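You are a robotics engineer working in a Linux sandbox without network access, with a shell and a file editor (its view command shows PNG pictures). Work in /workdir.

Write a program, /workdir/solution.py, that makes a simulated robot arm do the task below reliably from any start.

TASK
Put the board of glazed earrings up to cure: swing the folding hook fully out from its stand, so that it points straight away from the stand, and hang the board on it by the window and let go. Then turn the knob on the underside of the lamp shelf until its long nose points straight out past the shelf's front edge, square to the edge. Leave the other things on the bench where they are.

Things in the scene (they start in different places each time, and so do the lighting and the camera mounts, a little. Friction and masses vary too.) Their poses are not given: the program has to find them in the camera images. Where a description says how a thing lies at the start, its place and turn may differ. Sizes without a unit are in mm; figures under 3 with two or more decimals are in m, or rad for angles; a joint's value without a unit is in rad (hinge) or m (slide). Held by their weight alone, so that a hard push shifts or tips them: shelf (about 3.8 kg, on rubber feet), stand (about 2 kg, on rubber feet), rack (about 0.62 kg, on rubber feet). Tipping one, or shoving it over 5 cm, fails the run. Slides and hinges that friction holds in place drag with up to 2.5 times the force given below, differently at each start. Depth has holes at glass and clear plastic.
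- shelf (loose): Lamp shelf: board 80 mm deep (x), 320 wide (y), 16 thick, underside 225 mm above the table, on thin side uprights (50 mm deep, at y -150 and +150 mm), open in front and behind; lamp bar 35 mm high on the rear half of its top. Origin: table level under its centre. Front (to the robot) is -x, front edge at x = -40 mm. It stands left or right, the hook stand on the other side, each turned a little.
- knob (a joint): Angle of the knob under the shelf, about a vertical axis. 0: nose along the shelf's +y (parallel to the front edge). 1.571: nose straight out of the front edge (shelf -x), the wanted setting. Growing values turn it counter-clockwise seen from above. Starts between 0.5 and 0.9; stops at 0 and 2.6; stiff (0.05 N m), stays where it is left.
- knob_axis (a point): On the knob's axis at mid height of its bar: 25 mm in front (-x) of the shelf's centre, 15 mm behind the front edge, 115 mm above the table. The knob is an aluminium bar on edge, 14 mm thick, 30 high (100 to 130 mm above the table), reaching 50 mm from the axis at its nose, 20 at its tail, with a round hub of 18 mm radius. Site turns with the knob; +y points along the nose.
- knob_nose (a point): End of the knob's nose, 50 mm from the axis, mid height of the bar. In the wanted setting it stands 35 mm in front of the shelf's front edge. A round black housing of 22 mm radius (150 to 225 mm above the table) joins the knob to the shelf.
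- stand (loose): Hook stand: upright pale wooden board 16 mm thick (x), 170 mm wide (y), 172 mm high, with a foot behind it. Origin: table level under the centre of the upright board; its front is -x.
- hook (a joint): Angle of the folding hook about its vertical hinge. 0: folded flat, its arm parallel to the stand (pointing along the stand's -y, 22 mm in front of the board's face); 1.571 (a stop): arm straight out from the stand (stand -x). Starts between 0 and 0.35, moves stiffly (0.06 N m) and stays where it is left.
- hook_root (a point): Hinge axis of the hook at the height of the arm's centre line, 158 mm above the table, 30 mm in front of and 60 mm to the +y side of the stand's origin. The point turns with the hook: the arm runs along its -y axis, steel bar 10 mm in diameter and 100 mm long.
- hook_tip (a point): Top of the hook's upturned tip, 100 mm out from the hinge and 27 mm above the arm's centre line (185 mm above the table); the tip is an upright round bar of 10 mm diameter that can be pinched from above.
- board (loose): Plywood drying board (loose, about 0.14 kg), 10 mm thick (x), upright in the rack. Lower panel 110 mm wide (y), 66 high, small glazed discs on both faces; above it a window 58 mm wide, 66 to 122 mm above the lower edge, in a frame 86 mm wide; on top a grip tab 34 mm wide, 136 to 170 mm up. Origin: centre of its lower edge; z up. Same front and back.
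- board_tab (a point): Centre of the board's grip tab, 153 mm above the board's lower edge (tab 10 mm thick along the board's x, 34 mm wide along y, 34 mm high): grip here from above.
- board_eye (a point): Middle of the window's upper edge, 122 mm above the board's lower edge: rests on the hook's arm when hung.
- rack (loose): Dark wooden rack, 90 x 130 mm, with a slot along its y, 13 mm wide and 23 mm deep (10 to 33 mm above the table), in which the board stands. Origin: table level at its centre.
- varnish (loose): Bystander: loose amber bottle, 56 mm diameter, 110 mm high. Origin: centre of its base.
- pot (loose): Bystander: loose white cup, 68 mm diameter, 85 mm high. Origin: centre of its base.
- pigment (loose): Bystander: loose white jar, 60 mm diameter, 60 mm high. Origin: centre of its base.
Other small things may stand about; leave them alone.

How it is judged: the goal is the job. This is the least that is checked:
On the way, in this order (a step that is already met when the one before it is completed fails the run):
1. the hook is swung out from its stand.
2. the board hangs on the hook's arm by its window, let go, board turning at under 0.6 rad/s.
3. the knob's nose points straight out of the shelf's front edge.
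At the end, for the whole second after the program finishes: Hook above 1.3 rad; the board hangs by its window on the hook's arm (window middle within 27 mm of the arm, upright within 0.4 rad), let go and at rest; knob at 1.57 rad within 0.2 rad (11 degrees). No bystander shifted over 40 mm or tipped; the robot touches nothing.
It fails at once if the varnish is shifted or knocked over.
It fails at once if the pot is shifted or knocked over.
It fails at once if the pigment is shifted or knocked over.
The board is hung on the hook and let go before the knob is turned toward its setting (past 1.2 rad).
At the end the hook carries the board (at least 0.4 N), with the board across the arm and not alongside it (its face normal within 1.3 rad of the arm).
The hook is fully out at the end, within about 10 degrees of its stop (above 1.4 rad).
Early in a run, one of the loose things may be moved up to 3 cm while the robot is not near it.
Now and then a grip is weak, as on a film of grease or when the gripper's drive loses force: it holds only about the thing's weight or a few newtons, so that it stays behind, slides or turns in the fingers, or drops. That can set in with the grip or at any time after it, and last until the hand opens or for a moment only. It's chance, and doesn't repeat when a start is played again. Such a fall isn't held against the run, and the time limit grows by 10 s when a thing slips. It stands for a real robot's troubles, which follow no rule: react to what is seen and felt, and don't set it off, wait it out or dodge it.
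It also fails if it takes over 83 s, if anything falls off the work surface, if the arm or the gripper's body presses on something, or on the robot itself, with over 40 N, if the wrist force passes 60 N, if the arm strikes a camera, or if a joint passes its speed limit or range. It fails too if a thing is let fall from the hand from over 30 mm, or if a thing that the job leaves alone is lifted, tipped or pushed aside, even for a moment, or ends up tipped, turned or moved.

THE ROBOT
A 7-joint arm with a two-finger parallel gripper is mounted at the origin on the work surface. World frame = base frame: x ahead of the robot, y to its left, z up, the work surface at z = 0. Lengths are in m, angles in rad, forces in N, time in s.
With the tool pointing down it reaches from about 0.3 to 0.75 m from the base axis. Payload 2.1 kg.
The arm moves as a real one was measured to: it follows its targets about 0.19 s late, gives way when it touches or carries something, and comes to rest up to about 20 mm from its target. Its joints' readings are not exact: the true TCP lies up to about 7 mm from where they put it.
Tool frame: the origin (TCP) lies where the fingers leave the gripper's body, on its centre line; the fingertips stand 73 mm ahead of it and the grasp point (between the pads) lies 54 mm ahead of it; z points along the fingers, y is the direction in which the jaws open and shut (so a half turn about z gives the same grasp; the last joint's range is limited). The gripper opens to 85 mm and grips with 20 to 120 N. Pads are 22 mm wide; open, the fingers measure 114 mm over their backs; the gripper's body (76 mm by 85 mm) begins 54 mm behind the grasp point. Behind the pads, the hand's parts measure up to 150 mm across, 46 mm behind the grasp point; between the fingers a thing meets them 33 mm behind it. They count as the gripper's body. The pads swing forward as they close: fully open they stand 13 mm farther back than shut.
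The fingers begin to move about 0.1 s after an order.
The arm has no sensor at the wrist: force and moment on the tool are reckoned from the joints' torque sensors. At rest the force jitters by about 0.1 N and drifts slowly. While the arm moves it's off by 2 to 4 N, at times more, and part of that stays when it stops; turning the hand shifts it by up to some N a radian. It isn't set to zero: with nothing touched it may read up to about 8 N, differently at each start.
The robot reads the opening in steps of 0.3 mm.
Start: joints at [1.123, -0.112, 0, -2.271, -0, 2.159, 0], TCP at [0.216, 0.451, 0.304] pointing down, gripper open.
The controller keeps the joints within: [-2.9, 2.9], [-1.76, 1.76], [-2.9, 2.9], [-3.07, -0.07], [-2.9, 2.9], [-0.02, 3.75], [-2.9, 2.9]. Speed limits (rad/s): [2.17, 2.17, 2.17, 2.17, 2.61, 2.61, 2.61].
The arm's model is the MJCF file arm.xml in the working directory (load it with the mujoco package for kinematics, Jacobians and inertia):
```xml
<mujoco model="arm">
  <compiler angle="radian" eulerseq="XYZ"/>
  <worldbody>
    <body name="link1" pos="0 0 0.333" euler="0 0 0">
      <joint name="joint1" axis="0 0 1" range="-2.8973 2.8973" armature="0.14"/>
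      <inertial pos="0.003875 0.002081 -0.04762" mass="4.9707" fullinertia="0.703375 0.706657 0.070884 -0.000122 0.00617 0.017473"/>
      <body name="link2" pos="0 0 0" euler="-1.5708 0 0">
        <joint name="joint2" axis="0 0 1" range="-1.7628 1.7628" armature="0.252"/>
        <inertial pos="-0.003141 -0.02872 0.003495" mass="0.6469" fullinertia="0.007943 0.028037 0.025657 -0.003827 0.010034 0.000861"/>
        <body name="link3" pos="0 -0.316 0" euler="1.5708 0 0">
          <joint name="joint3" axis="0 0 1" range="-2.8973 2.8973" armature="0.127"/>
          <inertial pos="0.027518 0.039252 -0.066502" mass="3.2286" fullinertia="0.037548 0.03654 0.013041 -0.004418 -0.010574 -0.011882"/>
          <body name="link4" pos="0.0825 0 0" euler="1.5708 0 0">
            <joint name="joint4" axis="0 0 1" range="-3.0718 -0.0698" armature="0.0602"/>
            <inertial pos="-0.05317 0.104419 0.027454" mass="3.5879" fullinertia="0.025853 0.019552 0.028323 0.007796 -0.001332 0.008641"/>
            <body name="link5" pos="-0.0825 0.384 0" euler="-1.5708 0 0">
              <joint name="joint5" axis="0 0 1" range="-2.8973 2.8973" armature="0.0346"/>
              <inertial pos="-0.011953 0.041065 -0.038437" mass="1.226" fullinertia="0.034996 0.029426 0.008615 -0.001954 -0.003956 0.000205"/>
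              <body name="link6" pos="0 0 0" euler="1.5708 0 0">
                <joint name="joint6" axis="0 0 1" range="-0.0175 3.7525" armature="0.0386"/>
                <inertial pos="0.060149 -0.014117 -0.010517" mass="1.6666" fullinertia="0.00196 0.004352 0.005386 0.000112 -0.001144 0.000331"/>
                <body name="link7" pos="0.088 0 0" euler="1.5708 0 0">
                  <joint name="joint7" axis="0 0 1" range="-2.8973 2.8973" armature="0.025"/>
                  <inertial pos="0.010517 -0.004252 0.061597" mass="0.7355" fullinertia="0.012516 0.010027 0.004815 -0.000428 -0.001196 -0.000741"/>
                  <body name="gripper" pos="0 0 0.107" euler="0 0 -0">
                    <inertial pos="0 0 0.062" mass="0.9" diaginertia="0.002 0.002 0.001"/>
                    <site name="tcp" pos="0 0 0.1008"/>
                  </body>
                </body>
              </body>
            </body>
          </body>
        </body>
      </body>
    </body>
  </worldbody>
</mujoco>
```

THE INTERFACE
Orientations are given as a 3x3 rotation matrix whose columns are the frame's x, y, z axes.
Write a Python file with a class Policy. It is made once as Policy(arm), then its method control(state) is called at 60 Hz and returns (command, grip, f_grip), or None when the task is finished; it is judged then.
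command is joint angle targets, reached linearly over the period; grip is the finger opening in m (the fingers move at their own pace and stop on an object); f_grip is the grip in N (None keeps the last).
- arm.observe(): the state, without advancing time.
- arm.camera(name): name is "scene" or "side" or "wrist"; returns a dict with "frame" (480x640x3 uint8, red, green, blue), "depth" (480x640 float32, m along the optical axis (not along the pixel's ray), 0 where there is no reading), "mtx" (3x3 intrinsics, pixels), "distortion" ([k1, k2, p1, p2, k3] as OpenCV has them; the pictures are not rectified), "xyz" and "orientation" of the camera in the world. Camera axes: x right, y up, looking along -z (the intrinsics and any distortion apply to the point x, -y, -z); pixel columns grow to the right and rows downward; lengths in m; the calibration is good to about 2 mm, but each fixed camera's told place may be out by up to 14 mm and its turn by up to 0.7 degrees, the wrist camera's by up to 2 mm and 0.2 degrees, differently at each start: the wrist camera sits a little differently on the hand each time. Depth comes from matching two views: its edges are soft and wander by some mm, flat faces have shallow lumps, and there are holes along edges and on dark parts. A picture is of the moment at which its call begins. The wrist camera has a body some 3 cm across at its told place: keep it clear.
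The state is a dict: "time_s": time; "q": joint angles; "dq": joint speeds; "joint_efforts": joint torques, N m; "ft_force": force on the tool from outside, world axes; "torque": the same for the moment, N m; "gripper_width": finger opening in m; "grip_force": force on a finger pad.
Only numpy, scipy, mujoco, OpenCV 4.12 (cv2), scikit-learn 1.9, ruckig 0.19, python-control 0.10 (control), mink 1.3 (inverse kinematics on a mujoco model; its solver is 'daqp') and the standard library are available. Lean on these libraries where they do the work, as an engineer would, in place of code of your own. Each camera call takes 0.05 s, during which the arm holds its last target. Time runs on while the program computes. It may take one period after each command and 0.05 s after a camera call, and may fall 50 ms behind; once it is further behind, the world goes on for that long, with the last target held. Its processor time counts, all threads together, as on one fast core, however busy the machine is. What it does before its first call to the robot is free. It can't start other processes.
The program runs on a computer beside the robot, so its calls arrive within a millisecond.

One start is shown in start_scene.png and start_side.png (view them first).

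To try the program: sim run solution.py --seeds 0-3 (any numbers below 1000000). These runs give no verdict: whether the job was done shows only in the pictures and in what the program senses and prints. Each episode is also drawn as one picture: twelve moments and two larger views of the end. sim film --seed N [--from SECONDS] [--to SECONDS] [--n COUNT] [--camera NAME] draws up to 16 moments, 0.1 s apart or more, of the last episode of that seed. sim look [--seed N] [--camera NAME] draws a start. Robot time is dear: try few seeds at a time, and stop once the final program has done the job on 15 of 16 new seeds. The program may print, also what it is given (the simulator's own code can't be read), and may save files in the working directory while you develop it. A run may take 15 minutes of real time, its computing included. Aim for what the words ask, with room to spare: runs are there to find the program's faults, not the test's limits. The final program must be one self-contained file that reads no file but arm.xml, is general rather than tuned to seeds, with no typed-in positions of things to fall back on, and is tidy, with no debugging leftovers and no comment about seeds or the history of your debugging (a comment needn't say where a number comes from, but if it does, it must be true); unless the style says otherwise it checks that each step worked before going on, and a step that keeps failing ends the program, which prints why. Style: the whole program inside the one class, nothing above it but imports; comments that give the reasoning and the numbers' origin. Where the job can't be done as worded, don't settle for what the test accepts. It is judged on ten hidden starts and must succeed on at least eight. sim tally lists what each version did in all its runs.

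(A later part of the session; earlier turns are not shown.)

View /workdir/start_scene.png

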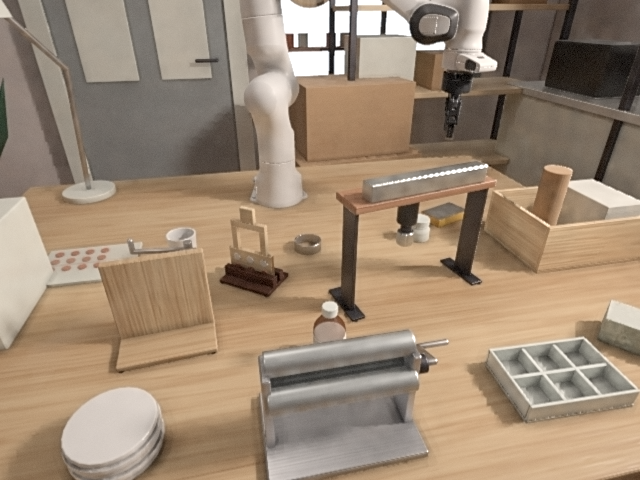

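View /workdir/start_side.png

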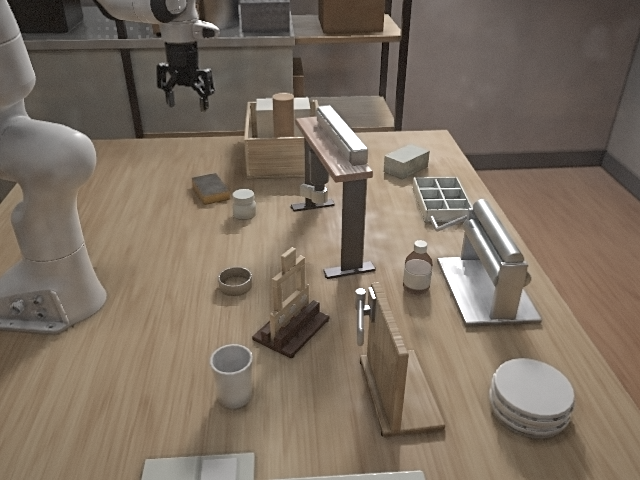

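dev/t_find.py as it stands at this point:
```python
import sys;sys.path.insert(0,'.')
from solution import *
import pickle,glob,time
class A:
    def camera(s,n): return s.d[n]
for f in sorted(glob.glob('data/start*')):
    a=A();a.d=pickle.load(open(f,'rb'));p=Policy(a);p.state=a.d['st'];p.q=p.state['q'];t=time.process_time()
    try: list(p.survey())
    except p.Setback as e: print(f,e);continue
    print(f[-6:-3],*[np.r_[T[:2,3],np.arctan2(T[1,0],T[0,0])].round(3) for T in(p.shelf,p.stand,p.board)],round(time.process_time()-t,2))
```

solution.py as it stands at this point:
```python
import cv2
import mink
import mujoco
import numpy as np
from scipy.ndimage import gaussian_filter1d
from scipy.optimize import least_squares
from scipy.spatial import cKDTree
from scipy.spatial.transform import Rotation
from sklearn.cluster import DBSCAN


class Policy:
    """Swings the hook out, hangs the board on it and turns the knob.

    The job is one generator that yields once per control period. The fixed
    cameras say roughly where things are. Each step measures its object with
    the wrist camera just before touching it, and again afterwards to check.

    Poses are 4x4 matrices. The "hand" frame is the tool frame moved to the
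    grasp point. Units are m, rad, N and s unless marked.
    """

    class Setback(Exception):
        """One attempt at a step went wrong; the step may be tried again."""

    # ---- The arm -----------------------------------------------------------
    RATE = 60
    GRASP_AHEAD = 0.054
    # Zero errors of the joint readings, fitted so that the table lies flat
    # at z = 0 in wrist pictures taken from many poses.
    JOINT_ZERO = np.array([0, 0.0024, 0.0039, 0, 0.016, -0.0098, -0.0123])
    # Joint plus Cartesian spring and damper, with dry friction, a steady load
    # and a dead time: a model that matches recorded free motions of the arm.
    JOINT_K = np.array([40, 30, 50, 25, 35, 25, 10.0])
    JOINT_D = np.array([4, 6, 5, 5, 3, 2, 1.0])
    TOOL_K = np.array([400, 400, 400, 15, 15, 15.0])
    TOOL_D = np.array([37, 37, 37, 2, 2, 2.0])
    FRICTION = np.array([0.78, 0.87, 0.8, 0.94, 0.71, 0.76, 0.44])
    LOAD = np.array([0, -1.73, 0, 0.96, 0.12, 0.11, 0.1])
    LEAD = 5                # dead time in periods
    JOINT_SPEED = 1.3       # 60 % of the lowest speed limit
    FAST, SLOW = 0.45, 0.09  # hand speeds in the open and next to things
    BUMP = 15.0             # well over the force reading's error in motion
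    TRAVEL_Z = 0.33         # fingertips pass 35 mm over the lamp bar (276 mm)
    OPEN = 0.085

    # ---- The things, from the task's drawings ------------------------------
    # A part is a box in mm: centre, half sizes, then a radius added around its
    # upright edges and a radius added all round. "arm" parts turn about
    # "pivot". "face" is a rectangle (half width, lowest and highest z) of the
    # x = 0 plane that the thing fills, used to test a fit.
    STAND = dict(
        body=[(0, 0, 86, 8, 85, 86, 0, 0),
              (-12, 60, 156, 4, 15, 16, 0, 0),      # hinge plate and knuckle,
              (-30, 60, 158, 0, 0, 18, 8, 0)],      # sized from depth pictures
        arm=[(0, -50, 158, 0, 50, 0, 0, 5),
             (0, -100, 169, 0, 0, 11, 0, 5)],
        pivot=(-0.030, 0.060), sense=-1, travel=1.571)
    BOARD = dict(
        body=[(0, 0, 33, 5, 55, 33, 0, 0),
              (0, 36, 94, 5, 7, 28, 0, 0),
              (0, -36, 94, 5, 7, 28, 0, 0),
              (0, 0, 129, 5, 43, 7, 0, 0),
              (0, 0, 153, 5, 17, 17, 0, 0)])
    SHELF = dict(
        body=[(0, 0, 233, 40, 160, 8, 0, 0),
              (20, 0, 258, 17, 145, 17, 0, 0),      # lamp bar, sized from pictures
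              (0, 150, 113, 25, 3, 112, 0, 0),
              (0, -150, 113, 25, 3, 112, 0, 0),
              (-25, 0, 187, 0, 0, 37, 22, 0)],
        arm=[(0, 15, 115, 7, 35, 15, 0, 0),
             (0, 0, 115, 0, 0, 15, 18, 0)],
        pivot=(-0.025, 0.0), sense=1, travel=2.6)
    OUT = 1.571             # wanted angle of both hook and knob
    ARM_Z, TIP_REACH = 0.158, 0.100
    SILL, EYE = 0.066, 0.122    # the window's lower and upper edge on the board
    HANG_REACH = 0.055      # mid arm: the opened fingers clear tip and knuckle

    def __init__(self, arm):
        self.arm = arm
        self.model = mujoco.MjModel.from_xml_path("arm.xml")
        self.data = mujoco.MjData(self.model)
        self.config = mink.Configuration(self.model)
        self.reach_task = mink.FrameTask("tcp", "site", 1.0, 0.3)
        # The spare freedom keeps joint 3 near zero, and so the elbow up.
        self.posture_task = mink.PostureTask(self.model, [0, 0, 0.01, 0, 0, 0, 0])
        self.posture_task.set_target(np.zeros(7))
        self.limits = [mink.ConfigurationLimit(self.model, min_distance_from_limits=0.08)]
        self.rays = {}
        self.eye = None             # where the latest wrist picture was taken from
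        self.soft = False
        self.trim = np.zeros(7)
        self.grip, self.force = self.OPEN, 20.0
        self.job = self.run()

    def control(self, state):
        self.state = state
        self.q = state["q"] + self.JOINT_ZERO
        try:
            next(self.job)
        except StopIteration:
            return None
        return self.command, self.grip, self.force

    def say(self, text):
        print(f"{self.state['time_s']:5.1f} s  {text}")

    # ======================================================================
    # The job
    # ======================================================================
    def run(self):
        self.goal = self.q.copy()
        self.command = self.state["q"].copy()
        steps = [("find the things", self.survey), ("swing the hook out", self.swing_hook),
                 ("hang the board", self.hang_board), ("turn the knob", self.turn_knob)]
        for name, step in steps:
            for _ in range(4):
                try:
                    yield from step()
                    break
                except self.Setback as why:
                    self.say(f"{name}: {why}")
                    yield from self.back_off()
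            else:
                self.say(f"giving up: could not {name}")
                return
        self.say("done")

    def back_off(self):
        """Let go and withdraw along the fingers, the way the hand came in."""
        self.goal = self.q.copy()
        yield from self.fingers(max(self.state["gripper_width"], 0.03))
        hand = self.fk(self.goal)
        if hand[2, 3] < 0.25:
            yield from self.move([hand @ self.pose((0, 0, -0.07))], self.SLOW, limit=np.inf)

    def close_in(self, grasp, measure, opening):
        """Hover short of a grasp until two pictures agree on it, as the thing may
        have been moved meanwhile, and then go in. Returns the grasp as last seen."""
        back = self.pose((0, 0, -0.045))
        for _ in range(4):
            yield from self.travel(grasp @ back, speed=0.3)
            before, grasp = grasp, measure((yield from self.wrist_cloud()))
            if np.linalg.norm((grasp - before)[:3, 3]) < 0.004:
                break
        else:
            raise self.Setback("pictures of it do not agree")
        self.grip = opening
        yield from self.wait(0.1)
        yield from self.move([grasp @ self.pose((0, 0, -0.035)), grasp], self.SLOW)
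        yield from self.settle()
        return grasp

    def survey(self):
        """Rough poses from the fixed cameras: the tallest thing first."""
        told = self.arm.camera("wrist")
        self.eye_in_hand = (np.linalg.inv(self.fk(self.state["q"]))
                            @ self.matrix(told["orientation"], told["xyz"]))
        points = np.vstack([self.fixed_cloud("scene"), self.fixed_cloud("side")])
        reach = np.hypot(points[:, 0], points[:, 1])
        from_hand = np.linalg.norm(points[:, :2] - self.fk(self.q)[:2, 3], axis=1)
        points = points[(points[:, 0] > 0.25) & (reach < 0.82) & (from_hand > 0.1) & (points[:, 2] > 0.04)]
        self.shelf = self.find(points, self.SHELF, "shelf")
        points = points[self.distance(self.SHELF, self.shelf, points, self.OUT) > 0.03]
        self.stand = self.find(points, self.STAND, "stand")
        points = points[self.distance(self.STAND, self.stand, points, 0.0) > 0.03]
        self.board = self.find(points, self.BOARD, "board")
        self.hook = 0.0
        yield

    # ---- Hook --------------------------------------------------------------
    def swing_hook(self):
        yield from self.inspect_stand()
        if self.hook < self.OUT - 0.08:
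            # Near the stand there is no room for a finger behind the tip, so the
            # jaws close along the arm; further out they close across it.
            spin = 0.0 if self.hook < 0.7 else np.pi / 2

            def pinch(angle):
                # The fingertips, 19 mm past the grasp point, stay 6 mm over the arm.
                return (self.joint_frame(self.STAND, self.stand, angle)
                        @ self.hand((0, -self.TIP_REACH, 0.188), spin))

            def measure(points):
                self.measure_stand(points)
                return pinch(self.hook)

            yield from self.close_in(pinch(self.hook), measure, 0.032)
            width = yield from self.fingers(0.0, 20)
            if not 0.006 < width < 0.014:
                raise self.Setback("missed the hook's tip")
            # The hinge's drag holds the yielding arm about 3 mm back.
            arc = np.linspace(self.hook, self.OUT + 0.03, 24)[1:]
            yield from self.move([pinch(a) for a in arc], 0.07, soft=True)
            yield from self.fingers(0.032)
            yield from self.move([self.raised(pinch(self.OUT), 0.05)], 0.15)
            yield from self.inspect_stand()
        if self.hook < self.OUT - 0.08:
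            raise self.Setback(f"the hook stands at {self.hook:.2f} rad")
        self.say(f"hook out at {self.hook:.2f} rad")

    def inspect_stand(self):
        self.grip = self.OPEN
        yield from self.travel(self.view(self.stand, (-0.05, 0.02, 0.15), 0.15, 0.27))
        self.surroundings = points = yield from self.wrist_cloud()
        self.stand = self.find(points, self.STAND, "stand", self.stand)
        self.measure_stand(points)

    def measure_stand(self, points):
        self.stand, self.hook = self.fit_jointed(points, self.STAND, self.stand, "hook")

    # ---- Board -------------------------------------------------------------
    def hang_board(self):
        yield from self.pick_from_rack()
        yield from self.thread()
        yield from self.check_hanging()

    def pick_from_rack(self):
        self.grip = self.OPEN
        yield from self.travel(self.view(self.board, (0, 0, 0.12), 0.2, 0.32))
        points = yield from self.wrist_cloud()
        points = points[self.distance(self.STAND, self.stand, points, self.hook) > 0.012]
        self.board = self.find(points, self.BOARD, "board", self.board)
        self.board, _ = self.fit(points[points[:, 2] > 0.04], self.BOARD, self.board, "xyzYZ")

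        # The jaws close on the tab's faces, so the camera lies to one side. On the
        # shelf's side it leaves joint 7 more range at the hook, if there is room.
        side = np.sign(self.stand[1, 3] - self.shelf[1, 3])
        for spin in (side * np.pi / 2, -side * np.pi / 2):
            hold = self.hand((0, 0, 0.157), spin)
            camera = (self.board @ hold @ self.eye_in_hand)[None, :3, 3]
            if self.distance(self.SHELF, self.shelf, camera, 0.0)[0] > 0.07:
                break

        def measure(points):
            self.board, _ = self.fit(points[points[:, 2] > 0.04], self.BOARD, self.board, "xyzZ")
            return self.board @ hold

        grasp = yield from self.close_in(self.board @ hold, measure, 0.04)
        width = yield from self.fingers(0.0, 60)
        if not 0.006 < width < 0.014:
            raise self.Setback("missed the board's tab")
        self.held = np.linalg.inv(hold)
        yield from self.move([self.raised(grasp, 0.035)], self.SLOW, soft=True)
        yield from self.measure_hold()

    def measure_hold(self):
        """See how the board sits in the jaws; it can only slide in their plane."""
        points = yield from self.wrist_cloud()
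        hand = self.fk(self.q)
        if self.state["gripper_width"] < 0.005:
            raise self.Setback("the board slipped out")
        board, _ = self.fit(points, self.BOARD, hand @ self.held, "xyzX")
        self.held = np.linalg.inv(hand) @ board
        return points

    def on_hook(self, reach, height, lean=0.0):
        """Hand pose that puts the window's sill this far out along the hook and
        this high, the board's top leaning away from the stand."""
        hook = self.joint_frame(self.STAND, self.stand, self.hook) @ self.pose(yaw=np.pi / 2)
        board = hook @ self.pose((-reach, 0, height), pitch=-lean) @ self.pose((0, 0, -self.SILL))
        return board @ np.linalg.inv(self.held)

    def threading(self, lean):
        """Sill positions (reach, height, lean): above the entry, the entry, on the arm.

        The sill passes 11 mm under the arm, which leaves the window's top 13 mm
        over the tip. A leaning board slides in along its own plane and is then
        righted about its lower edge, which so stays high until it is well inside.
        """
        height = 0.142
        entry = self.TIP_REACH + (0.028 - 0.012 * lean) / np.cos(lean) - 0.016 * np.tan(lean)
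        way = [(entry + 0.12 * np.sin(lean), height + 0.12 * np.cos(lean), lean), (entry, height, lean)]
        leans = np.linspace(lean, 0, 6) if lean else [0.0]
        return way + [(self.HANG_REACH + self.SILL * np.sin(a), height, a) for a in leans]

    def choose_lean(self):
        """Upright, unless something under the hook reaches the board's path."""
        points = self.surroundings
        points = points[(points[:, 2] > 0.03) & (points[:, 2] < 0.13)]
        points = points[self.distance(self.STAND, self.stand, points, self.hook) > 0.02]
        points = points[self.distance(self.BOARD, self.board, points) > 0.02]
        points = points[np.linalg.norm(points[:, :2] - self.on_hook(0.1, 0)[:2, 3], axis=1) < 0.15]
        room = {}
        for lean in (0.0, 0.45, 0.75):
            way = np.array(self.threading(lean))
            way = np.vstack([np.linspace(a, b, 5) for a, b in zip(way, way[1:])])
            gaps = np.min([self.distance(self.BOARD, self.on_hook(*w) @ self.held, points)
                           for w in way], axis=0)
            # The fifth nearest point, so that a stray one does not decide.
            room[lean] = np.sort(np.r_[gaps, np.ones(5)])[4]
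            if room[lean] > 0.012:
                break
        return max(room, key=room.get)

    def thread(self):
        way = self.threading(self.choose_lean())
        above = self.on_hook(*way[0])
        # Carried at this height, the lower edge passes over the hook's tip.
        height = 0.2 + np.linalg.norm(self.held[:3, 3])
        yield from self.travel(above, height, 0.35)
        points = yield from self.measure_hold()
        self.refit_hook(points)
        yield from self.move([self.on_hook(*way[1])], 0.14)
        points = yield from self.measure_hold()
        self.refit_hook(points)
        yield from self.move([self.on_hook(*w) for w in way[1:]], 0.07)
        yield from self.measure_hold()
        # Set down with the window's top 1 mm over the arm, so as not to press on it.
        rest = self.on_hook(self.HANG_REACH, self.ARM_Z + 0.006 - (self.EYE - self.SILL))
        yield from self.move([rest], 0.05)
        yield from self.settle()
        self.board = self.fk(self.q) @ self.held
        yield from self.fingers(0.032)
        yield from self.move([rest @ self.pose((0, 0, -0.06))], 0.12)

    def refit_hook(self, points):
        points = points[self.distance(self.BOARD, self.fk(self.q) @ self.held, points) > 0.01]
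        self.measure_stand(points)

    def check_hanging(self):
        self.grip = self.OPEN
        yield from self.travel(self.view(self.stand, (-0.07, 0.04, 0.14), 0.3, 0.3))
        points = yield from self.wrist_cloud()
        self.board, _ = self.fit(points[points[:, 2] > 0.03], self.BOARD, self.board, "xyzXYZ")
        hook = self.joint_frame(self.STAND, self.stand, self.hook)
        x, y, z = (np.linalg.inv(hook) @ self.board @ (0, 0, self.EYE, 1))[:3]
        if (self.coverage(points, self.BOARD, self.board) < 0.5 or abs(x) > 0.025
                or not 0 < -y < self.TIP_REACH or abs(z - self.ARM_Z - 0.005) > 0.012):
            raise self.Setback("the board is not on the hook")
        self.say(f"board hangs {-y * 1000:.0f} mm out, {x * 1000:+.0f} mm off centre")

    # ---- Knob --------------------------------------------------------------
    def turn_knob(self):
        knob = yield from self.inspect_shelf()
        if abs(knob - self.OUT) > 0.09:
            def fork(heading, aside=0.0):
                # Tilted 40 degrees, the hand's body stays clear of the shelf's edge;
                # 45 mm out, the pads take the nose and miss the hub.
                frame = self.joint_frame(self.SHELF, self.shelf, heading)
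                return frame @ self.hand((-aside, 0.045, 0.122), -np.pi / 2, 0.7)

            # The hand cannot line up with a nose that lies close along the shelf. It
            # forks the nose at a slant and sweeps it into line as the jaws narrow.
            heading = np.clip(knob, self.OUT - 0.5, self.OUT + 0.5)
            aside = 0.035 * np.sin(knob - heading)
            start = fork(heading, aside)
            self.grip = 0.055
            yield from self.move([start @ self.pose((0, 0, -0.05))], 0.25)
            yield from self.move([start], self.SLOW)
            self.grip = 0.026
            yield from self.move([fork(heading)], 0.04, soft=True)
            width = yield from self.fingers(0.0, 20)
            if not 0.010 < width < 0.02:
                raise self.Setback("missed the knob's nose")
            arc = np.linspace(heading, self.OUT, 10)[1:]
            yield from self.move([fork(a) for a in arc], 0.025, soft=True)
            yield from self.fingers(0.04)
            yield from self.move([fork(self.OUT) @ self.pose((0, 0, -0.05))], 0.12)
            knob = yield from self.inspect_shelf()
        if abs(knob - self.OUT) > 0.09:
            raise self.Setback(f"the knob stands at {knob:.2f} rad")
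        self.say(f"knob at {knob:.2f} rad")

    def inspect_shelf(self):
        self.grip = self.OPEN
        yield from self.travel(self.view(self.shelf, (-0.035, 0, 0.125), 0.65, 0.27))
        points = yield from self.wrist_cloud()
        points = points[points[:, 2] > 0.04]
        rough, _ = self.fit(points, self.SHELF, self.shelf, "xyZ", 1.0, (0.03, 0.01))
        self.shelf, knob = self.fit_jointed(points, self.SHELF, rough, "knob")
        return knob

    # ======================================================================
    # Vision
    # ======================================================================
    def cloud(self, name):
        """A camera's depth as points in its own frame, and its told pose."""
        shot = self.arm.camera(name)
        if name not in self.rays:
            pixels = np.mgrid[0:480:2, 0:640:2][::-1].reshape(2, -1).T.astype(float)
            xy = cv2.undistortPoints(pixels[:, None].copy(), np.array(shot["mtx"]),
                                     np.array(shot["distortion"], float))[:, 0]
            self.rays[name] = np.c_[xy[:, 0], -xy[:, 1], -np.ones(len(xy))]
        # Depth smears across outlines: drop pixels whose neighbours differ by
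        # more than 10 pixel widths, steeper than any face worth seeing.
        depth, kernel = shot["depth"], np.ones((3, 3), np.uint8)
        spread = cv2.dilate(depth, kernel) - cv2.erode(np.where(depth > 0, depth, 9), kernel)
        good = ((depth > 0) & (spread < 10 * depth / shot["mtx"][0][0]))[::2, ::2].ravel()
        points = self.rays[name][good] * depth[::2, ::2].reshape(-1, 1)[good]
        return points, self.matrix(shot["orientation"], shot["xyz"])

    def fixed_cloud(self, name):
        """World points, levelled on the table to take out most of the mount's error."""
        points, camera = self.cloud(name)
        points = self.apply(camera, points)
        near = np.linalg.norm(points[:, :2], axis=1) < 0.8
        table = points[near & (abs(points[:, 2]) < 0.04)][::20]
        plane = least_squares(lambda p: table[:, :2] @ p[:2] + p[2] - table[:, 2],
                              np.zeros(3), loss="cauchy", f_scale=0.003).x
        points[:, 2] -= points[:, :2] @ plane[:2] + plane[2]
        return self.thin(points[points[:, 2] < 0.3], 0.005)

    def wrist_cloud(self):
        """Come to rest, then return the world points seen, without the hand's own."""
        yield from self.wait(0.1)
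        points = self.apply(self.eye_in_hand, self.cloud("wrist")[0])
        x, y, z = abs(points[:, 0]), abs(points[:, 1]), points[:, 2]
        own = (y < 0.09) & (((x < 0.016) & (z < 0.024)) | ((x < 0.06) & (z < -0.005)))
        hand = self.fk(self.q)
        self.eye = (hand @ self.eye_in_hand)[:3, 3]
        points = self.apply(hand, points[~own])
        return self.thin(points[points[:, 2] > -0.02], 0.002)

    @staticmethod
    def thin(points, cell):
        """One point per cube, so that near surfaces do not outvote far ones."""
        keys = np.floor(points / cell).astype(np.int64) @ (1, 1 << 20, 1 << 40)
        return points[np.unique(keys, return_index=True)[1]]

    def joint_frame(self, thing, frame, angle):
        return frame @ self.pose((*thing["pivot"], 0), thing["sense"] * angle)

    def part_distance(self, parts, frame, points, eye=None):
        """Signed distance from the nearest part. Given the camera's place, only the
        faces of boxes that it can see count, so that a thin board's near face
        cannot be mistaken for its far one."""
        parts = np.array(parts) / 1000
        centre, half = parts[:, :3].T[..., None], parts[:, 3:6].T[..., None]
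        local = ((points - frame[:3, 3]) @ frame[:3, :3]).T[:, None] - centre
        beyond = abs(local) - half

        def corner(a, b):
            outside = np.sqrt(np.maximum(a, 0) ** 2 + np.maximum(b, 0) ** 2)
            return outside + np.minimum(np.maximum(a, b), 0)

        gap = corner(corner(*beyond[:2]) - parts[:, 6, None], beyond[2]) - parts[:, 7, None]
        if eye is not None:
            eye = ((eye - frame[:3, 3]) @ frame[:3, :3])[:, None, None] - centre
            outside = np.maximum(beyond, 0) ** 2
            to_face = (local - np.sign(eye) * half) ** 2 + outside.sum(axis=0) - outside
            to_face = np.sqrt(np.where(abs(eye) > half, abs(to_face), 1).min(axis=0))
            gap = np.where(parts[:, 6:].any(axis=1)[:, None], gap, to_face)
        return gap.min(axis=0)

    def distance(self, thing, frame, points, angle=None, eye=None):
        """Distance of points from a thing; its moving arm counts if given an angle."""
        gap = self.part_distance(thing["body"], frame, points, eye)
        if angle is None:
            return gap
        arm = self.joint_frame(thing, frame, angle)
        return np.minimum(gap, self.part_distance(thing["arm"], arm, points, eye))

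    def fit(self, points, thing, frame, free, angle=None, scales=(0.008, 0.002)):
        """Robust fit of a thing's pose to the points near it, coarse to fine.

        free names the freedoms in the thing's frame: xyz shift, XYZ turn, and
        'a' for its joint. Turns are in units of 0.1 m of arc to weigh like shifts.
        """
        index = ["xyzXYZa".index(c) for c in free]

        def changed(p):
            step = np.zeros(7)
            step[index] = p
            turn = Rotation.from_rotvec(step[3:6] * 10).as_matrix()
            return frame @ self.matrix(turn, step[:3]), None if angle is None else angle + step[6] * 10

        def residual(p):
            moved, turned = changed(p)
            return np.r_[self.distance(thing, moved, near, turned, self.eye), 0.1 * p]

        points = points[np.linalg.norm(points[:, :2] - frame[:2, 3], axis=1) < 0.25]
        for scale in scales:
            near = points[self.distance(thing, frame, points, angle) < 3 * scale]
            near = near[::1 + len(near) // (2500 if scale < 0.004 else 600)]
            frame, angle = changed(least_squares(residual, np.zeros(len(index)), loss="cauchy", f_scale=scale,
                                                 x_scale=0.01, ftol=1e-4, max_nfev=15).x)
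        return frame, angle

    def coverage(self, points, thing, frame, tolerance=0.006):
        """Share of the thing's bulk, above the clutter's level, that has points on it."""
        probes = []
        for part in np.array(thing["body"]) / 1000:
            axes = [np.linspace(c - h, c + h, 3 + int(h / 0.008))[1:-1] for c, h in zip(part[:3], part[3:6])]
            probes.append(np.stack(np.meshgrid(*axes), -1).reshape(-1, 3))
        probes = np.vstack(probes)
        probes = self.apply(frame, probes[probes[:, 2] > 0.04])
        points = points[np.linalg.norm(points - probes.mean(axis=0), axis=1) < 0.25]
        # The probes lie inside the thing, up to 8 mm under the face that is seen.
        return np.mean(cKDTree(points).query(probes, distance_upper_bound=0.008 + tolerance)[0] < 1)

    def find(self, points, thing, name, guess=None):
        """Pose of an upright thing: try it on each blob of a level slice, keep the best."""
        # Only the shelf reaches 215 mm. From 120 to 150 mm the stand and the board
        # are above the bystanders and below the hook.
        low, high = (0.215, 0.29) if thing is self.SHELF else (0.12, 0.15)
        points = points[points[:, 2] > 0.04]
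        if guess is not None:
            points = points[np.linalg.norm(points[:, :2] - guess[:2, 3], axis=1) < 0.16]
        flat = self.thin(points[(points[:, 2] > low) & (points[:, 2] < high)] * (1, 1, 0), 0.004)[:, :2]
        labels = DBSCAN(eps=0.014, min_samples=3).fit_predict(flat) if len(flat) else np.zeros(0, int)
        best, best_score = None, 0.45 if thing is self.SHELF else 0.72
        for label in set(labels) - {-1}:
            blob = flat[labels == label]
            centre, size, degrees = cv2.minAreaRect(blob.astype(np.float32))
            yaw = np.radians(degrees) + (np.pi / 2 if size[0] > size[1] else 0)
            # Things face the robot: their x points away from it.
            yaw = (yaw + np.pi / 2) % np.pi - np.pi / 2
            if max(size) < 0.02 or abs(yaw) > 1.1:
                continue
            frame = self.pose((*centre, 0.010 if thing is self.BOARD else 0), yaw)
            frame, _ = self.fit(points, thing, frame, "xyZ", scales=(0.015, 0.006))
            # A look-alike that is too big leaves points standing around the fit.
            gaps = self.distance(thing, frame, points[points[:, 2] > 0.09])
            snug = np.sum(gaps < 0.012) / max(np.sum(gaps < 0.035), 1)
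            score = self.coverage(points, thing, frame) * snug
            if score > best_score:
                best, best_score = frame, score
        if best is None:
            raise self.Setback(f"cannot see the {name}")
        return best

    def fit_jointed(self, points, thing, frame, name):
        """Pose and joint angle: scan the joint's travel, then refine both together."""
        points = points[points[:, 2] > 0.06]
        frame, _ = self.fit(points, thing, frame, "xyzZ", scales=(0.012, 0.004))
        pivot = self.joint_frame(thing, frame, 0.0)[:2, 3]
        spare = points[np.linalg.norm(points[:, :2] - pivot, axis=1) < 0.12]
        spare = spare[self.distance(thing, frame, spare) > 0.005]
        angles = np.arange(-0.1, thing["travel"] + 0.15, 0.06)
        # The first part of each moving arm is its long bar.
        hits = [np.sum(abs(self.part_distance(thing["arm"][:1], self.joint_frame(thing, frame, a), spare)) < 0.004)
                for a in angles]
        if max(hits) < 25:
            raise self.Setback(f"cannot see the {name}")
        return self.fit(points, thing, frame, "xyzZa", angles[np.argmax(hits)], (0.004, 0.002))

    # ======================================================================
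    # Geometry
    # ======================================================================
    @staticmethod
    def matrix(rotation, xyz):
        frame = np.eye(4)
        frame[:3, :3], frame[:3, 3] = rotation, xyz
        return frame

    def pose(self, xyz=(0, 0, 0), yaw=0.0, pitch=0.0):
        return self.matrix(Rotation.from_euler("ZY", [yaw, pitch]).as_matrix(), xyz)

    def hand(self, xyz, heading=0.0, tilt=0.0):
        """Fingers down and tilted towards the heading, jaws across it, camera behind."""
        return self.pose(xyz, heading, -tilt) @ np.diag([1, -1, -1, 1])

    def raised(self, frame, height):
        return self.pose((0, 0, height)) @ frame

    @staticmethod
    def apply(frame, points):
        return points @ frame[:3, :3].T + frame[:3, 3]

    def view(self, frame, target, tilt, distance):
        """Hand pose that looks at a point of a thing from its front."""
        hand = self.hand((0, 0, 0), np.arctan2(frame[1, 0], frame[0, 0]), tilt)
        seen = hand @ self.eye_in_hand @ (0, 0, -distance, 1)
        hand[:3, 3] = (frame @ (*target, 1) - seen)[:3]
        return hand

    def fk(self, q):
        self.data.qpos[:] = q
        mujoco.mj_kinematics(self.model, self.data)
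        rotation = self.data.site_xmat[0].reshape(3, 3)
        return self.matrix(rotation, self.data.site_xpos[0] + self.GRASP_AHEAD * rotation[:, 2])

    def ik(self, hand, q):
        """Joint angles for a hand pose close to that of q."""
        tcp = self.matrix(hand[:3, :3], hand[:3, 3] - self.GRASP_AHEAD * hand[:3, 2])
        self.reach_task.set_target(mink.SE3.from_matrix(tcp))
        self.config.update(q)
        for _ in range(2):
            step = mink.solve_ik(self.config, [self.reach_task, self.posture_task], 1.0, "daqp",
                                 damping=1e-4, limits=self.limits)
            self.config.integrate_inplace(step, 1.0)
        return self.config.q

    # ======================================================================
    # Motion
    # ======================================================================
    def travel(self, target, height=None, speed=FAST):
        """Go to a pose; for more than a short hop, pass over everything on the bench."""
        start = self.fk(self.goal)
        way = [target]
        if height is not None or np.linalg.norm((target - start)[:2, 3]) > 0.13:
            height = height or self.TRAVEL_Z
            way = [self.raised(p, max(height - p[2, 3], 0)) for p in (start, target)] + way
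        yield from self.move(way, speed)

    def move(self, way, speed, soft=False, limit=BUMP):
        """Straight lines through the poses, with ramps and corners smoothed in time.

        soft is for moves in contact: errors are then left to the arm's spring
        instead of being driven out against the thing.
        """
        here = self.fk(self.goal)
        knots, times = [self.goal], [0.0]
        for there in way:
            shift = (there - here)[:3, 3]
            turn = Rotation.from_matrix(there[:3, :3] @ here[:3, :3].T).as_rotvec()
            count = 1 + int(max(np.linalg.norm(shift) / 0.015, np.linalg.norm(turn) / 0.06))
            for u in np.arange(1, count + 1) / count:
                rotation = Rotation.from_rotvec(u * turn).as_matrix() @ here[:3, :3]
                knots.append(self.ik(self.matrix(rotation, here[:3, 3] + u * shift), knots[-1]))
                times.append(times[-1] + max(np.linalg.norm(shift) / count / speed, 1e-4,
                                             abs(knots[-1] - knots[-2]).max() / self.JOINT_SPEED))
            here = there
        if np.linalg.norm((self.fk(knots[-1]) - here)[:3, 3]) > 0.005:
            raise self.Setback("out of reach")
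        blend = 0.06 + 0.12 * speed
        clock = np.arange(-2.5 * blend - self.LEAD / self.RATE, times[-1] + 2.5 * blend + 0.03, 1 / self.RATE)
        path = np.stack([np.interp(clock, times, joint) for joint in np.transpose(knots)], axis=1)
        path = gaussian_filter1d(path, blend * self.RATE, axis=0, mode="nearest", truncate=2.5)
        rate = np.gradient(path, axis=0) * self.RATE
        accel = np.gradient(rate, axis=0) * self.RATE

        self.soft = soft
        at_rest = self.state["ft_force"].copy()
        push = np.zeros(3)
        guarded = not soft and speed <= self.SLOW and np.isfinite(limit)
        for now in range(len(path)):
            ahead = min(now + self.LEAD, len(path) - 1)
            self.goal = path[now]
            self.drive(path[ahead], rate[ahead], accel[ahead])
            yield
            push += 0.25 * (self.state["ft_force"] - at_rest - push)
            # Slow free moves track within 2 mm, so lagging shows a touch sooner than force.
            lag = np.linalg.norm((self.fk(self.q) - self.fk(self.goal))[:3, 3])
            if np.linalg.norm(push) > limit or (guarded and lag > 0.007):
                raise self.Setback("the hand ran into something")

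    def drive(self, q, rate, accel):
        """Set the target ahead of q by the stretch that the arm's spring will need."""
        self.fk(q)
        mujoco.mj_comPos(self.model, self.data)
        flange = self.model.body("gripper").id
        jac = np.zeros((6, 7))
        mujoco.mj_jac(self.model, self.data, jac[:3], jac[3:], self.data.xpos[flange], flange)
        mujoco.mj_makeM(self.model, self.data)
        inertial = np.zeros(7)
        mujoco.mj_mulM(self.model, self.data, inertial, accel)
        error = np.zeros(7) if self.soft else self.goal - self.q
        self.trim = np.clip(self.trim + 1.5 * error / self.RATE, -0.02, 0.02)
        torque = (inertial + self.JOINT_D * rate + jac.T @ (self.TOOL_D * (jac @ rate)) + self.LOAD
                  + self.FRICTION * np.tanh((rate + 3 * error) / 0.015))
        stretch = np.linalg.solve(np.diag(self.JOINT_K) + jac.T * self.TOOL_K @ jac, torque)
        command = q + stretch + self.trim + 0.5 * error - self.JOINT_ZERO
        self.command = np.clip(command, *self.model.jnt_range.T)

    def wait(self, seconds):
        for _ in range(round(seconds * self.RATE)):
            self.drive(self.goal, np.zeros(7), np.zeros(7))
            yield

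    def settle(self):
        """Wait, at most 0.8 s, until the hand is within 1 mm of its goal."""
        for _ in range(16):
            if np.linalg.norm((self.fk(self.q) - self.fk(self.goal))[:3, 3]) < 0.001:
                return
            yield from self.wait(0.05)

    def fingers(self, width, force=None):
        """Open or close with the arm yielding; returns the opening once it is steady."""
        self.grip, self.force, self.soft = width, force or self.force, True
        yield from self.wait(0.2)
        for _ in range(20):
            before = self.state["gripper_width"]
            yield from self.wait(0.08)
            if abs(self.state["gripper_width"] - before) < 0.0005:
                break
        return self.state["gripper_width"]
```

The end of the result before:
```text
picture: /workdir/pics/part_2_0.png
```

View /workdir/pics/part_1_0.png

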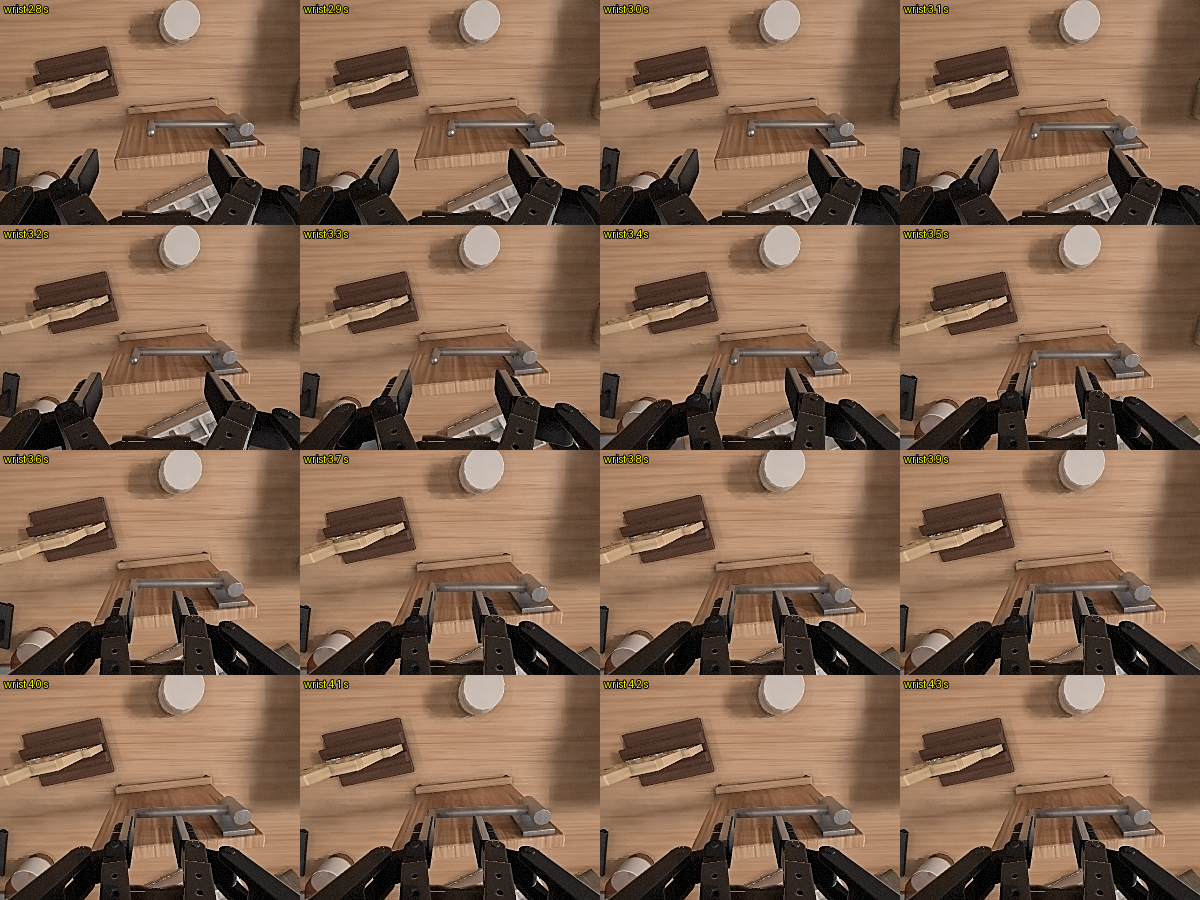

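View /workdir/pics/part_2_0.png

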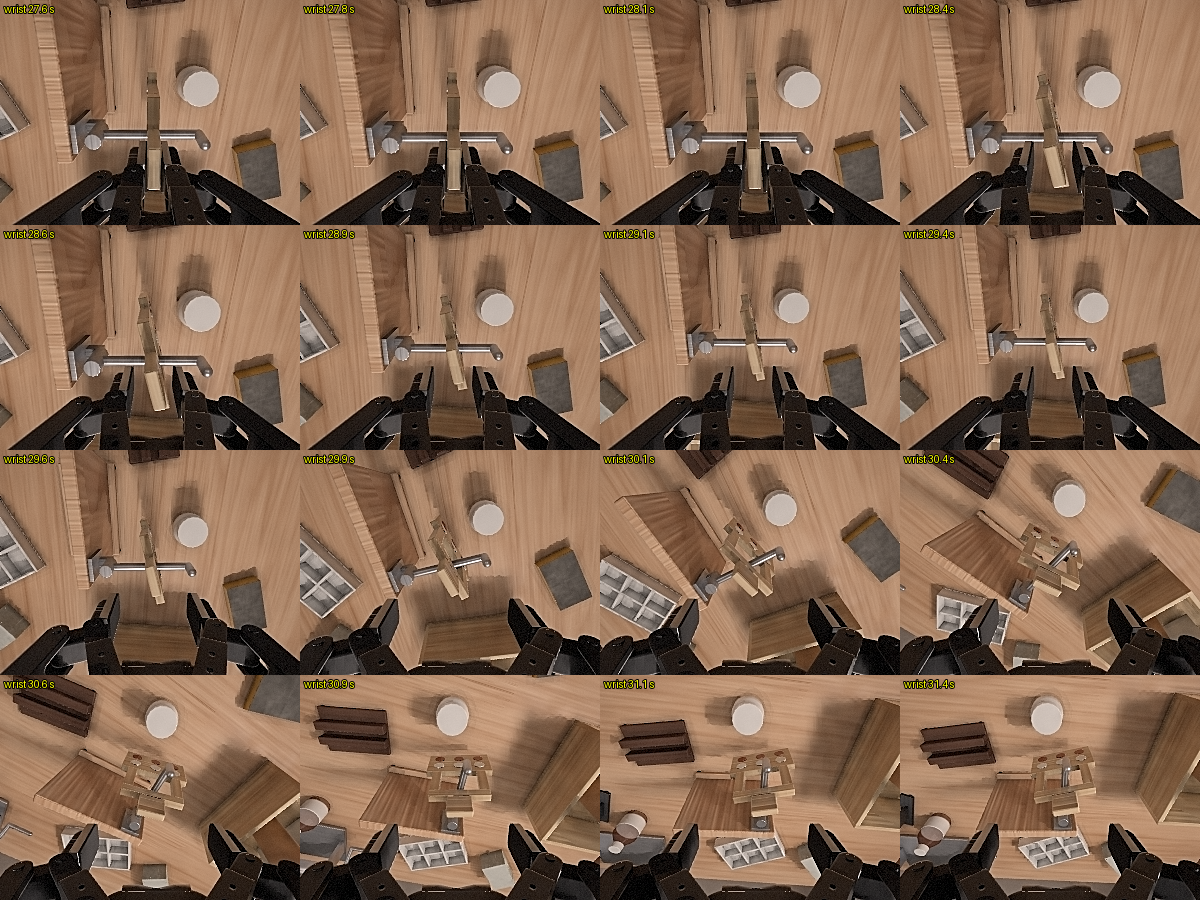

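```bash
cd /workdir; cat > dev/ed.py <<'E'
s=open('/workdir/solution.py').read()
def R(a,b):
    global s
    assert s.count(a)==1,(s.count(a),a)
    s=s.replace(a,b)
def B(a,b,new):
    global s
    assert s.count(a)==1,(s.count(a),a)
    i=s.index(a);j=s.index(b,i);s=s[:i]+new+s[j:]
def W(): open('/workdir/solution.py','w').write(s)
E
cat > dev/e1.py <<'E'
from ed import *
B('    def close_in(','    def survey(','')
B('''            def measure(points):
                self.measure_stand''','''            width = yield from self.fingers(0.0, 20)''','''            # The stand may be moved meanwhile: look again from above the tip, and
            # once more with the fingers around it.
            yield from self.move([self.raised(pinch(self.hook), 0.045)], 0.3)
            self.grip = 0.036
            self.measure_stand((yield from self.wrist_cloud()))
            aim = pinch(self.hook)
            yield from self.move([self.raised(aim, 0.04), aim], self.SLOW)
            self.measure_stand((yield from self.wrist_cloud()))
            if np.linalg.norm((pinch(self.hook) - aim)[:3, 3]) > 0.005:
                raise self.Setback("the stand has moved")
''')
B('''
        def measure(points):
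            self.board''','''        width = yield from self.fingers(0.0, 60)''','''        grasp = self.board @ hold
        self.grip = 0.04
        yield from self.travel(self.raised(grasp, 0.055))
        yield from self.move([grasp], self.SLOW)
''')
B('''        points = yield from self.wrist_cloud()
        hand = self.fk(self.q)
        if self.state''','''    def on_hook''','''        points = yield from self.wrist_cloud(steep=40)
        hand = self.fk(self.q)
        if self.state["gripper_width"] < 0.005:
            raise self.Setback("the board slipped out")
        # The camera sees the board edge-on: keep a strip down the middle of that edge.
        local = self.apply(np.linalg.inv(hand), points)
        strip = points[(abs(local[:, 1]) < 0.0025) & (local[:, 2] < 0.16)]
        fits = [self.fit(strip, self.BOARD, hand @ self.pose((0, 0, slid)) @ self.held, "yzX")[0]
                for slid in (0.0, 0.012, 0.024)]
        hits = [np.sum(self.distance(self.BOARD, f, strip, eye=self.eye) < 0.0015) for f in fits]
        self.held = np.linalg.inv(hand) @ fits[np.argmax(hits)]
        return points

''')
R("def cloud(self, name):","def cloud(self, name, steep=10):")
R("more than 10 pixel widths, steeper than any face worth seeing.","more than `steep` pixel widths, steeper than any face worth seeing.")
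R("spread < 10 * depth","spread < steep * depth")
R("def wrist_cloud(self):","def wrist_cloud(self, steep=10):")
R('self.cloud("wrist")[0]','self.cloud("wrist", steep)[0]')
R("(((x < 0.016) & (z < 0.024))","(((x < 0.014) & (z < 0.023))")
R("((x < 0.06) & (z < -0.005))","((x < 0.06) & (z < -0.01))")
R('''        yield from self.fingers(0.032)
        yield from self.move([rest @''','''        yield from self.ease_open(0.032)
        yield from self.move([rest @''')
R('''    def fingers(self''','''    def ease_open(self, width):
        """Slacken and part the jaws slowly at first: snapping them open flicks the board."""
        self.force, self.soft = 20.0, True
        yield from self.wait(0.15)
        for self.grip in self.state["gripper_width"] + np.linspace(-0.001, 0.004, 24):
            yield from self.wait(1 / self.RATE)
        yield from self.fingers(width)

    def fingers(self''')
B('''            def fork(heading''','''            knob = yield from self.inspect_shelf()''','''            # The hand cannot line up with a nose that lies close along the shelf, so
            # it forks the nose at a slant, pushes it with one pad and squares up on
            # the way. Nothing is clamped, so aiming errors put no strain on the shelf.
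            way = np.sign(self.OUT - knob)
            opening = 0.046

            def fork(angle, heading):
                # The pad bears on the nose's corner, 50 mm out and 7 mm aside.
                slant = angle - heading
                aside = 0.05 * np.sin(slant) + way * (opening / 2 - 0.007 * np.cos(slant))
                # Tilted 40 degrees, the hand's body stays clear of the shelf's edge;
                # 45 mm out, the pads take the nose and miss the hub.
                return (self.joint_frame(self.SHELF, self.shelf, heading)
                        @ self.hand((-aside, 0.045, 0.122), -np.pi / 2, 0.7))

            first = (knob - 0.25 * way, np.clip(knob, self.OUT - 0.5, self.OUT + 0.5))
            sweep = [fork(*p) for p in np.linspace(first, (self.OUT, self.OUT), 16)]
            back = self.pose((0, 0, -0.05))
            self.grip, self.force = opening, 60.0
            yield from self.move([sweep[0] @ back], 0.25)
            yield from self.move(sweep[:1], self.SLOW)
            yield from self.move(sweep[1:], 0.03, lag=0.012)
            yield from self.settle()
            clear = fork(self.OUT - 0.2 * way, self.OUT)
            yield from self.move([clear], 0.05)
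            yield from self.move([clear @ back], 0.15)
''')
R("def move(self, way, speed, soft=False, limit=BUMP):","def move(self, way, speed, soft=False, limit=BUMP, lag=0.007):")
R('''            lag = np.linalg.norm((self.fk(self.q) - self.fk(self.goal))[:3, 3])
            if np.linalg.norm(push) > limit or (guarded and lag > 0.007):''','''            if np.linalg.norm(push) > limit or (guarded and self.behind() > lag):''')
R("if np.linalg.norm((self.fk(self.q) - self.fk(self.goal))[:3, 3]) < 0.001:","if self.behind() < 0.001:")
R('''    def settle(self):''','''    def behind(self):
        return np.linalg.norm((self.fk(self.q) - self.fk(self.goal))[:3, 3])

    def settle(self):''')
W()
E
python dev/e1.py
cat > dev/dry.py <<'E'
# kinematics-only run of the whole job on recorded layouts
import sys;sys.path.insert(0,'.')
from solution import *
import pickle,glob,os
np.set_printoptions(precision=2,suppress=True,linewidth=200)
class A:
    def camera(s,n): return s.d[n]
L=[]
if not os.path.exists('data/lay.pk'):
    for f in sorted(glob.glob('data/start*')):
        a=A();a.d=pickle.load(open(f,'rb'));p=Policy(a);p.state=a.d['st'];p.q=p.state['q']
        try: list(p.survey())
        except p.Setback: p.board=p.pose((.48,-.09,.01))
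        L.append((p.shelf,p.stand,p.board,p.eye_in_hand,p.state['q']))
    pickle.dump(L,open('data/lay.pk','wb'))
L=pickle.load(open('data/lay.pk','rb'))
class D(Policy):
    def say(s,t):
        if ':' in t: print('  !!',t)
    def drive(s,q,r,a): s.command=s.goal-s.JOINT_ZERO;s.Q.append((s.phase,s.goal.copy(),r))
    def survey(s): s.hook=0.;s.n=0;s.k=[.5,1.57];yield
    def wrist_cloud(s,*a,**k): yield from s.wait(.3);return np.zeros((0,3))
    def find(s,p,t,n,g=None): return g
    def fit(s,p,t,f,fr,a=None,sc=None): return f,a
    def fit_jointed(s,p,t,f,n):
        if n=='knob': s.phase='knob';return f,s.k.pop(0)
        s.n+=1;return f,(0. if s.n<4 else 1.571)
    def fingers(s,w,f=None): yield from s.wait(.4);return .01
    def measure_hold(s): yield from s.wait(.3);return np.zeros((0,3))
    def choose_lean(s): s.phase='hang';return LEAN
    def coverage(s,*a): return 1
LEAN=float(sys.argv[1]);c3,c5=map(float,sys.argv[2:4]) if len(sys.argv)>2 else (None,None)
for i,l in enumerate(L):
    p=D(None);p.shelf,p.stand,p.board,p.eye_in_hand,q=l;p.Q=[];p.phase='a';t=0
    if c3 is not None: p.posture_task.set_cost([0,0,c3,0,c5,0,0])
    while (r:=p.control(dict(time_s=t,q=q,ft_force=np.zeros(3),gripper_width=.01))) is not None: q=r[0];t+=1/60
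    o=''
    for ph in('hang','knob'):
        Q=np.array([x[1] for x in p.Q if x[0]==ph])
        if not len(Q): continue
        W=[]
        for q in Q[::5]: p.fk(q);W.append(p.data.xpos[6].copy())
        W=np.array(W);o+=f' {ph} |q3,5,7| {abs(Q[:,[2,4,6]]).max(0)} q4 {Q[:,3].min():.2f} q6 {Q[:,5].max():.2f} r {np.hypot(*W.T[:2]).min():.2f} z {W[:,2].min():.2f}'
    print(i,f'{t:.1f}',o,f'v {abs(np.array([x[2] for x in p.Q])).max():.2f}')
E
export OMP_NUM_THREADS=1; python dev/dry.py 0 .01 .01 >/tmp/a & sleep 6; python dev/dry.py 0.75 .004 .012 > /tmp/b; wait; cat /tmp/a /tmp/b
```

```text
0 40.3  hang |q3,5,7| [0.13 0.22 1.5 ] q4 -2.72 q6 3.21 r 0.28 z 0.38 knob |q3,5,7| [2.19 1.   1.29] q4 -2.72 q6 3.67 r 0.31 z 0.29 v 1.30
  !! turn the knob: out of reach
1 42.7  hang |q3,5,7| [0.31 0.13 1.98] q4 -2.87 q6 3.19 r 0.22 z 0.39 knob |q3,5,7| [2.4  0.88 1.15] q4 -2.98 q6 3.67 r 0.23 z 0.28 v 1.30
2 39.8  hang |q3,5,7| [0.55 0.25 1.31] q4 -2.87 q6 3.13 r 0.22 z 0.39 knob |q3,5,7| [0.59 1.97 1.47] q4 -2.90 q6 3.66 r 0.26 z 0.27 v 1.30
3 39.6  hang |q3,5,7| [0.41 0.96 1.66] q4 -2.77 q6 2.60 r 0.23 z 0.44 knob |q3,5,7| [0.35 1.52 2.14] q4 -2.53 q6 2.71 r 0.36 z 0.35 v 1.30
  !! turn the knob: out of reach
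4 39.8  hang |q3,5,7| [0.43 0.34 1.76] q4 -2.68 q6 3.18 r 0.28 z 0.39 knob |q3,5,7| [2.04 0.38 1.1 ] q4 -2.69 q6 3.34 r 0.32 z 0.30 v 1.30
5 40.6  hang |q3,5,7| [0.72 0.46 1.25] q4 -2.74 q6 3.12 r 0.25 z 0.40 knob |q3,5,7| [1.98 0.75 1.24] q4 -2.73 q6 3.59 r 0.31 z 0.30 v 1.30
  !! turn the knob: out of reach
  !! turn the knob: out of reach
  !! turn the knob: out of reach
  !! turn the knob: out of reach
Traceback (most recent call last):
  File "/workdir/solution.py", line 119, in run
    yield from step()
  File "/workdir/solution.py", line 326, in turn_knob
    knob = yield from self.inspect_shelf()
           ^^^^^^^^^^^^^^^^^^^^^^^^^^^^^^^
  File "/workdir/solution.py", line 361, in inspect_shelf
    yield from self.travel(self.view(self.shelf, (-0.035, 0, 0.125), 0.65, 0.27))
  File "/workdir/solution.py", line 589, in travel
    yield from self.move(way, speed)
  File "/workdir/solution.py", line 610, in move
    raise self.Setback("out of reach")
solution.Policy.Setback: out of reach

During handling of the above exception, another exception occurred:

Traceback (most recent call last):
  File "/workdir/dev/dry.py", line 36, in <module>
    while (r:=p.control(dict(time_s=t,q=q,ft_force=np.zeros(3),gripper_width=.01))) is not None: q=r[0];t+=1/60
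              ~~~~~~~~~^^^^^^^^^^^^^^^^^^^^^^^^^^^^^^^^^^^^^^^^^^^^^^^^^^^^^^^^^^^
  File "/workdir/solution.py", line 100, in control
    next(self.job)
    ~~~~^^^^^^^^^^
  File "/workdir/solution.py", line 123, in run
    yield from self.back_off()
  File "/workdir/solution.py", line 135, in back_off
    yield from self.move([hand @ self.pose((0, 0, -0.07))], self.SLOW, limit=np.inf)
  File "/workdir/solution.py", line 610, in move
    raise self.Setback("out of reach")
solution.Policy.Setback: out of reach
Traceback (most recent call last):
  File "/workdir/solution.py", line 119, in run
    yield from step()
  File "/workdir/solution.py", line 326, in turn_knob
    knob = yield from self.inspect_shelf()
           ^^^^^^^^^^^^^^^^^^^^^^^^^^^^^^^
  File "/workdir/solution.py", line 361, in inspect_shelf
    yield from self.travel(self.view(self.shelf, (-0.035, 0, 0.125), 0.65, 0.27))
  File "/workdir/solution.py", line 589, in travel
    yield from self.move(way, speed)
  File "/workdir/solution.py", line 610, in move
    raise self.Setback("out of reach")
solution.Policy.Setback: out of reach

During handling of the above exception, another exception occurred:

Traceback (most recent call last):
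  File "/workdir/dev/dry.py", line 36, in <module>
    while (r:=p.control(dict(time_s=t,q=q,ft_force=np.zeros(3),gripper_width=.01))) is not None: q=r[0];t+=1/60
              ~~~~~~~~~^^^^^^^^^^^^^^^^^^^^^^^^^^^^^^^^^^^^^^^^^^^^^^^^^^^^^^^^^^^
  File "/workdir/solution.py", line 100, in control
    next(self.job)
    ~~~~^^^^^^^^^^
  File "/workdir/solution.py", line 123, in run
    yield from self.back_off()
  File "/workdir/solution.py", line 135, in back_off
    yield from self.move([hand @ self.pose((0, 0, -0.07))], self.SLOW, limit=np.inf)
  File "/workdir/solution.py", line 610, in move
    raise self.Setback("out of reach")
solution.Policy.Setback: out of reach
```

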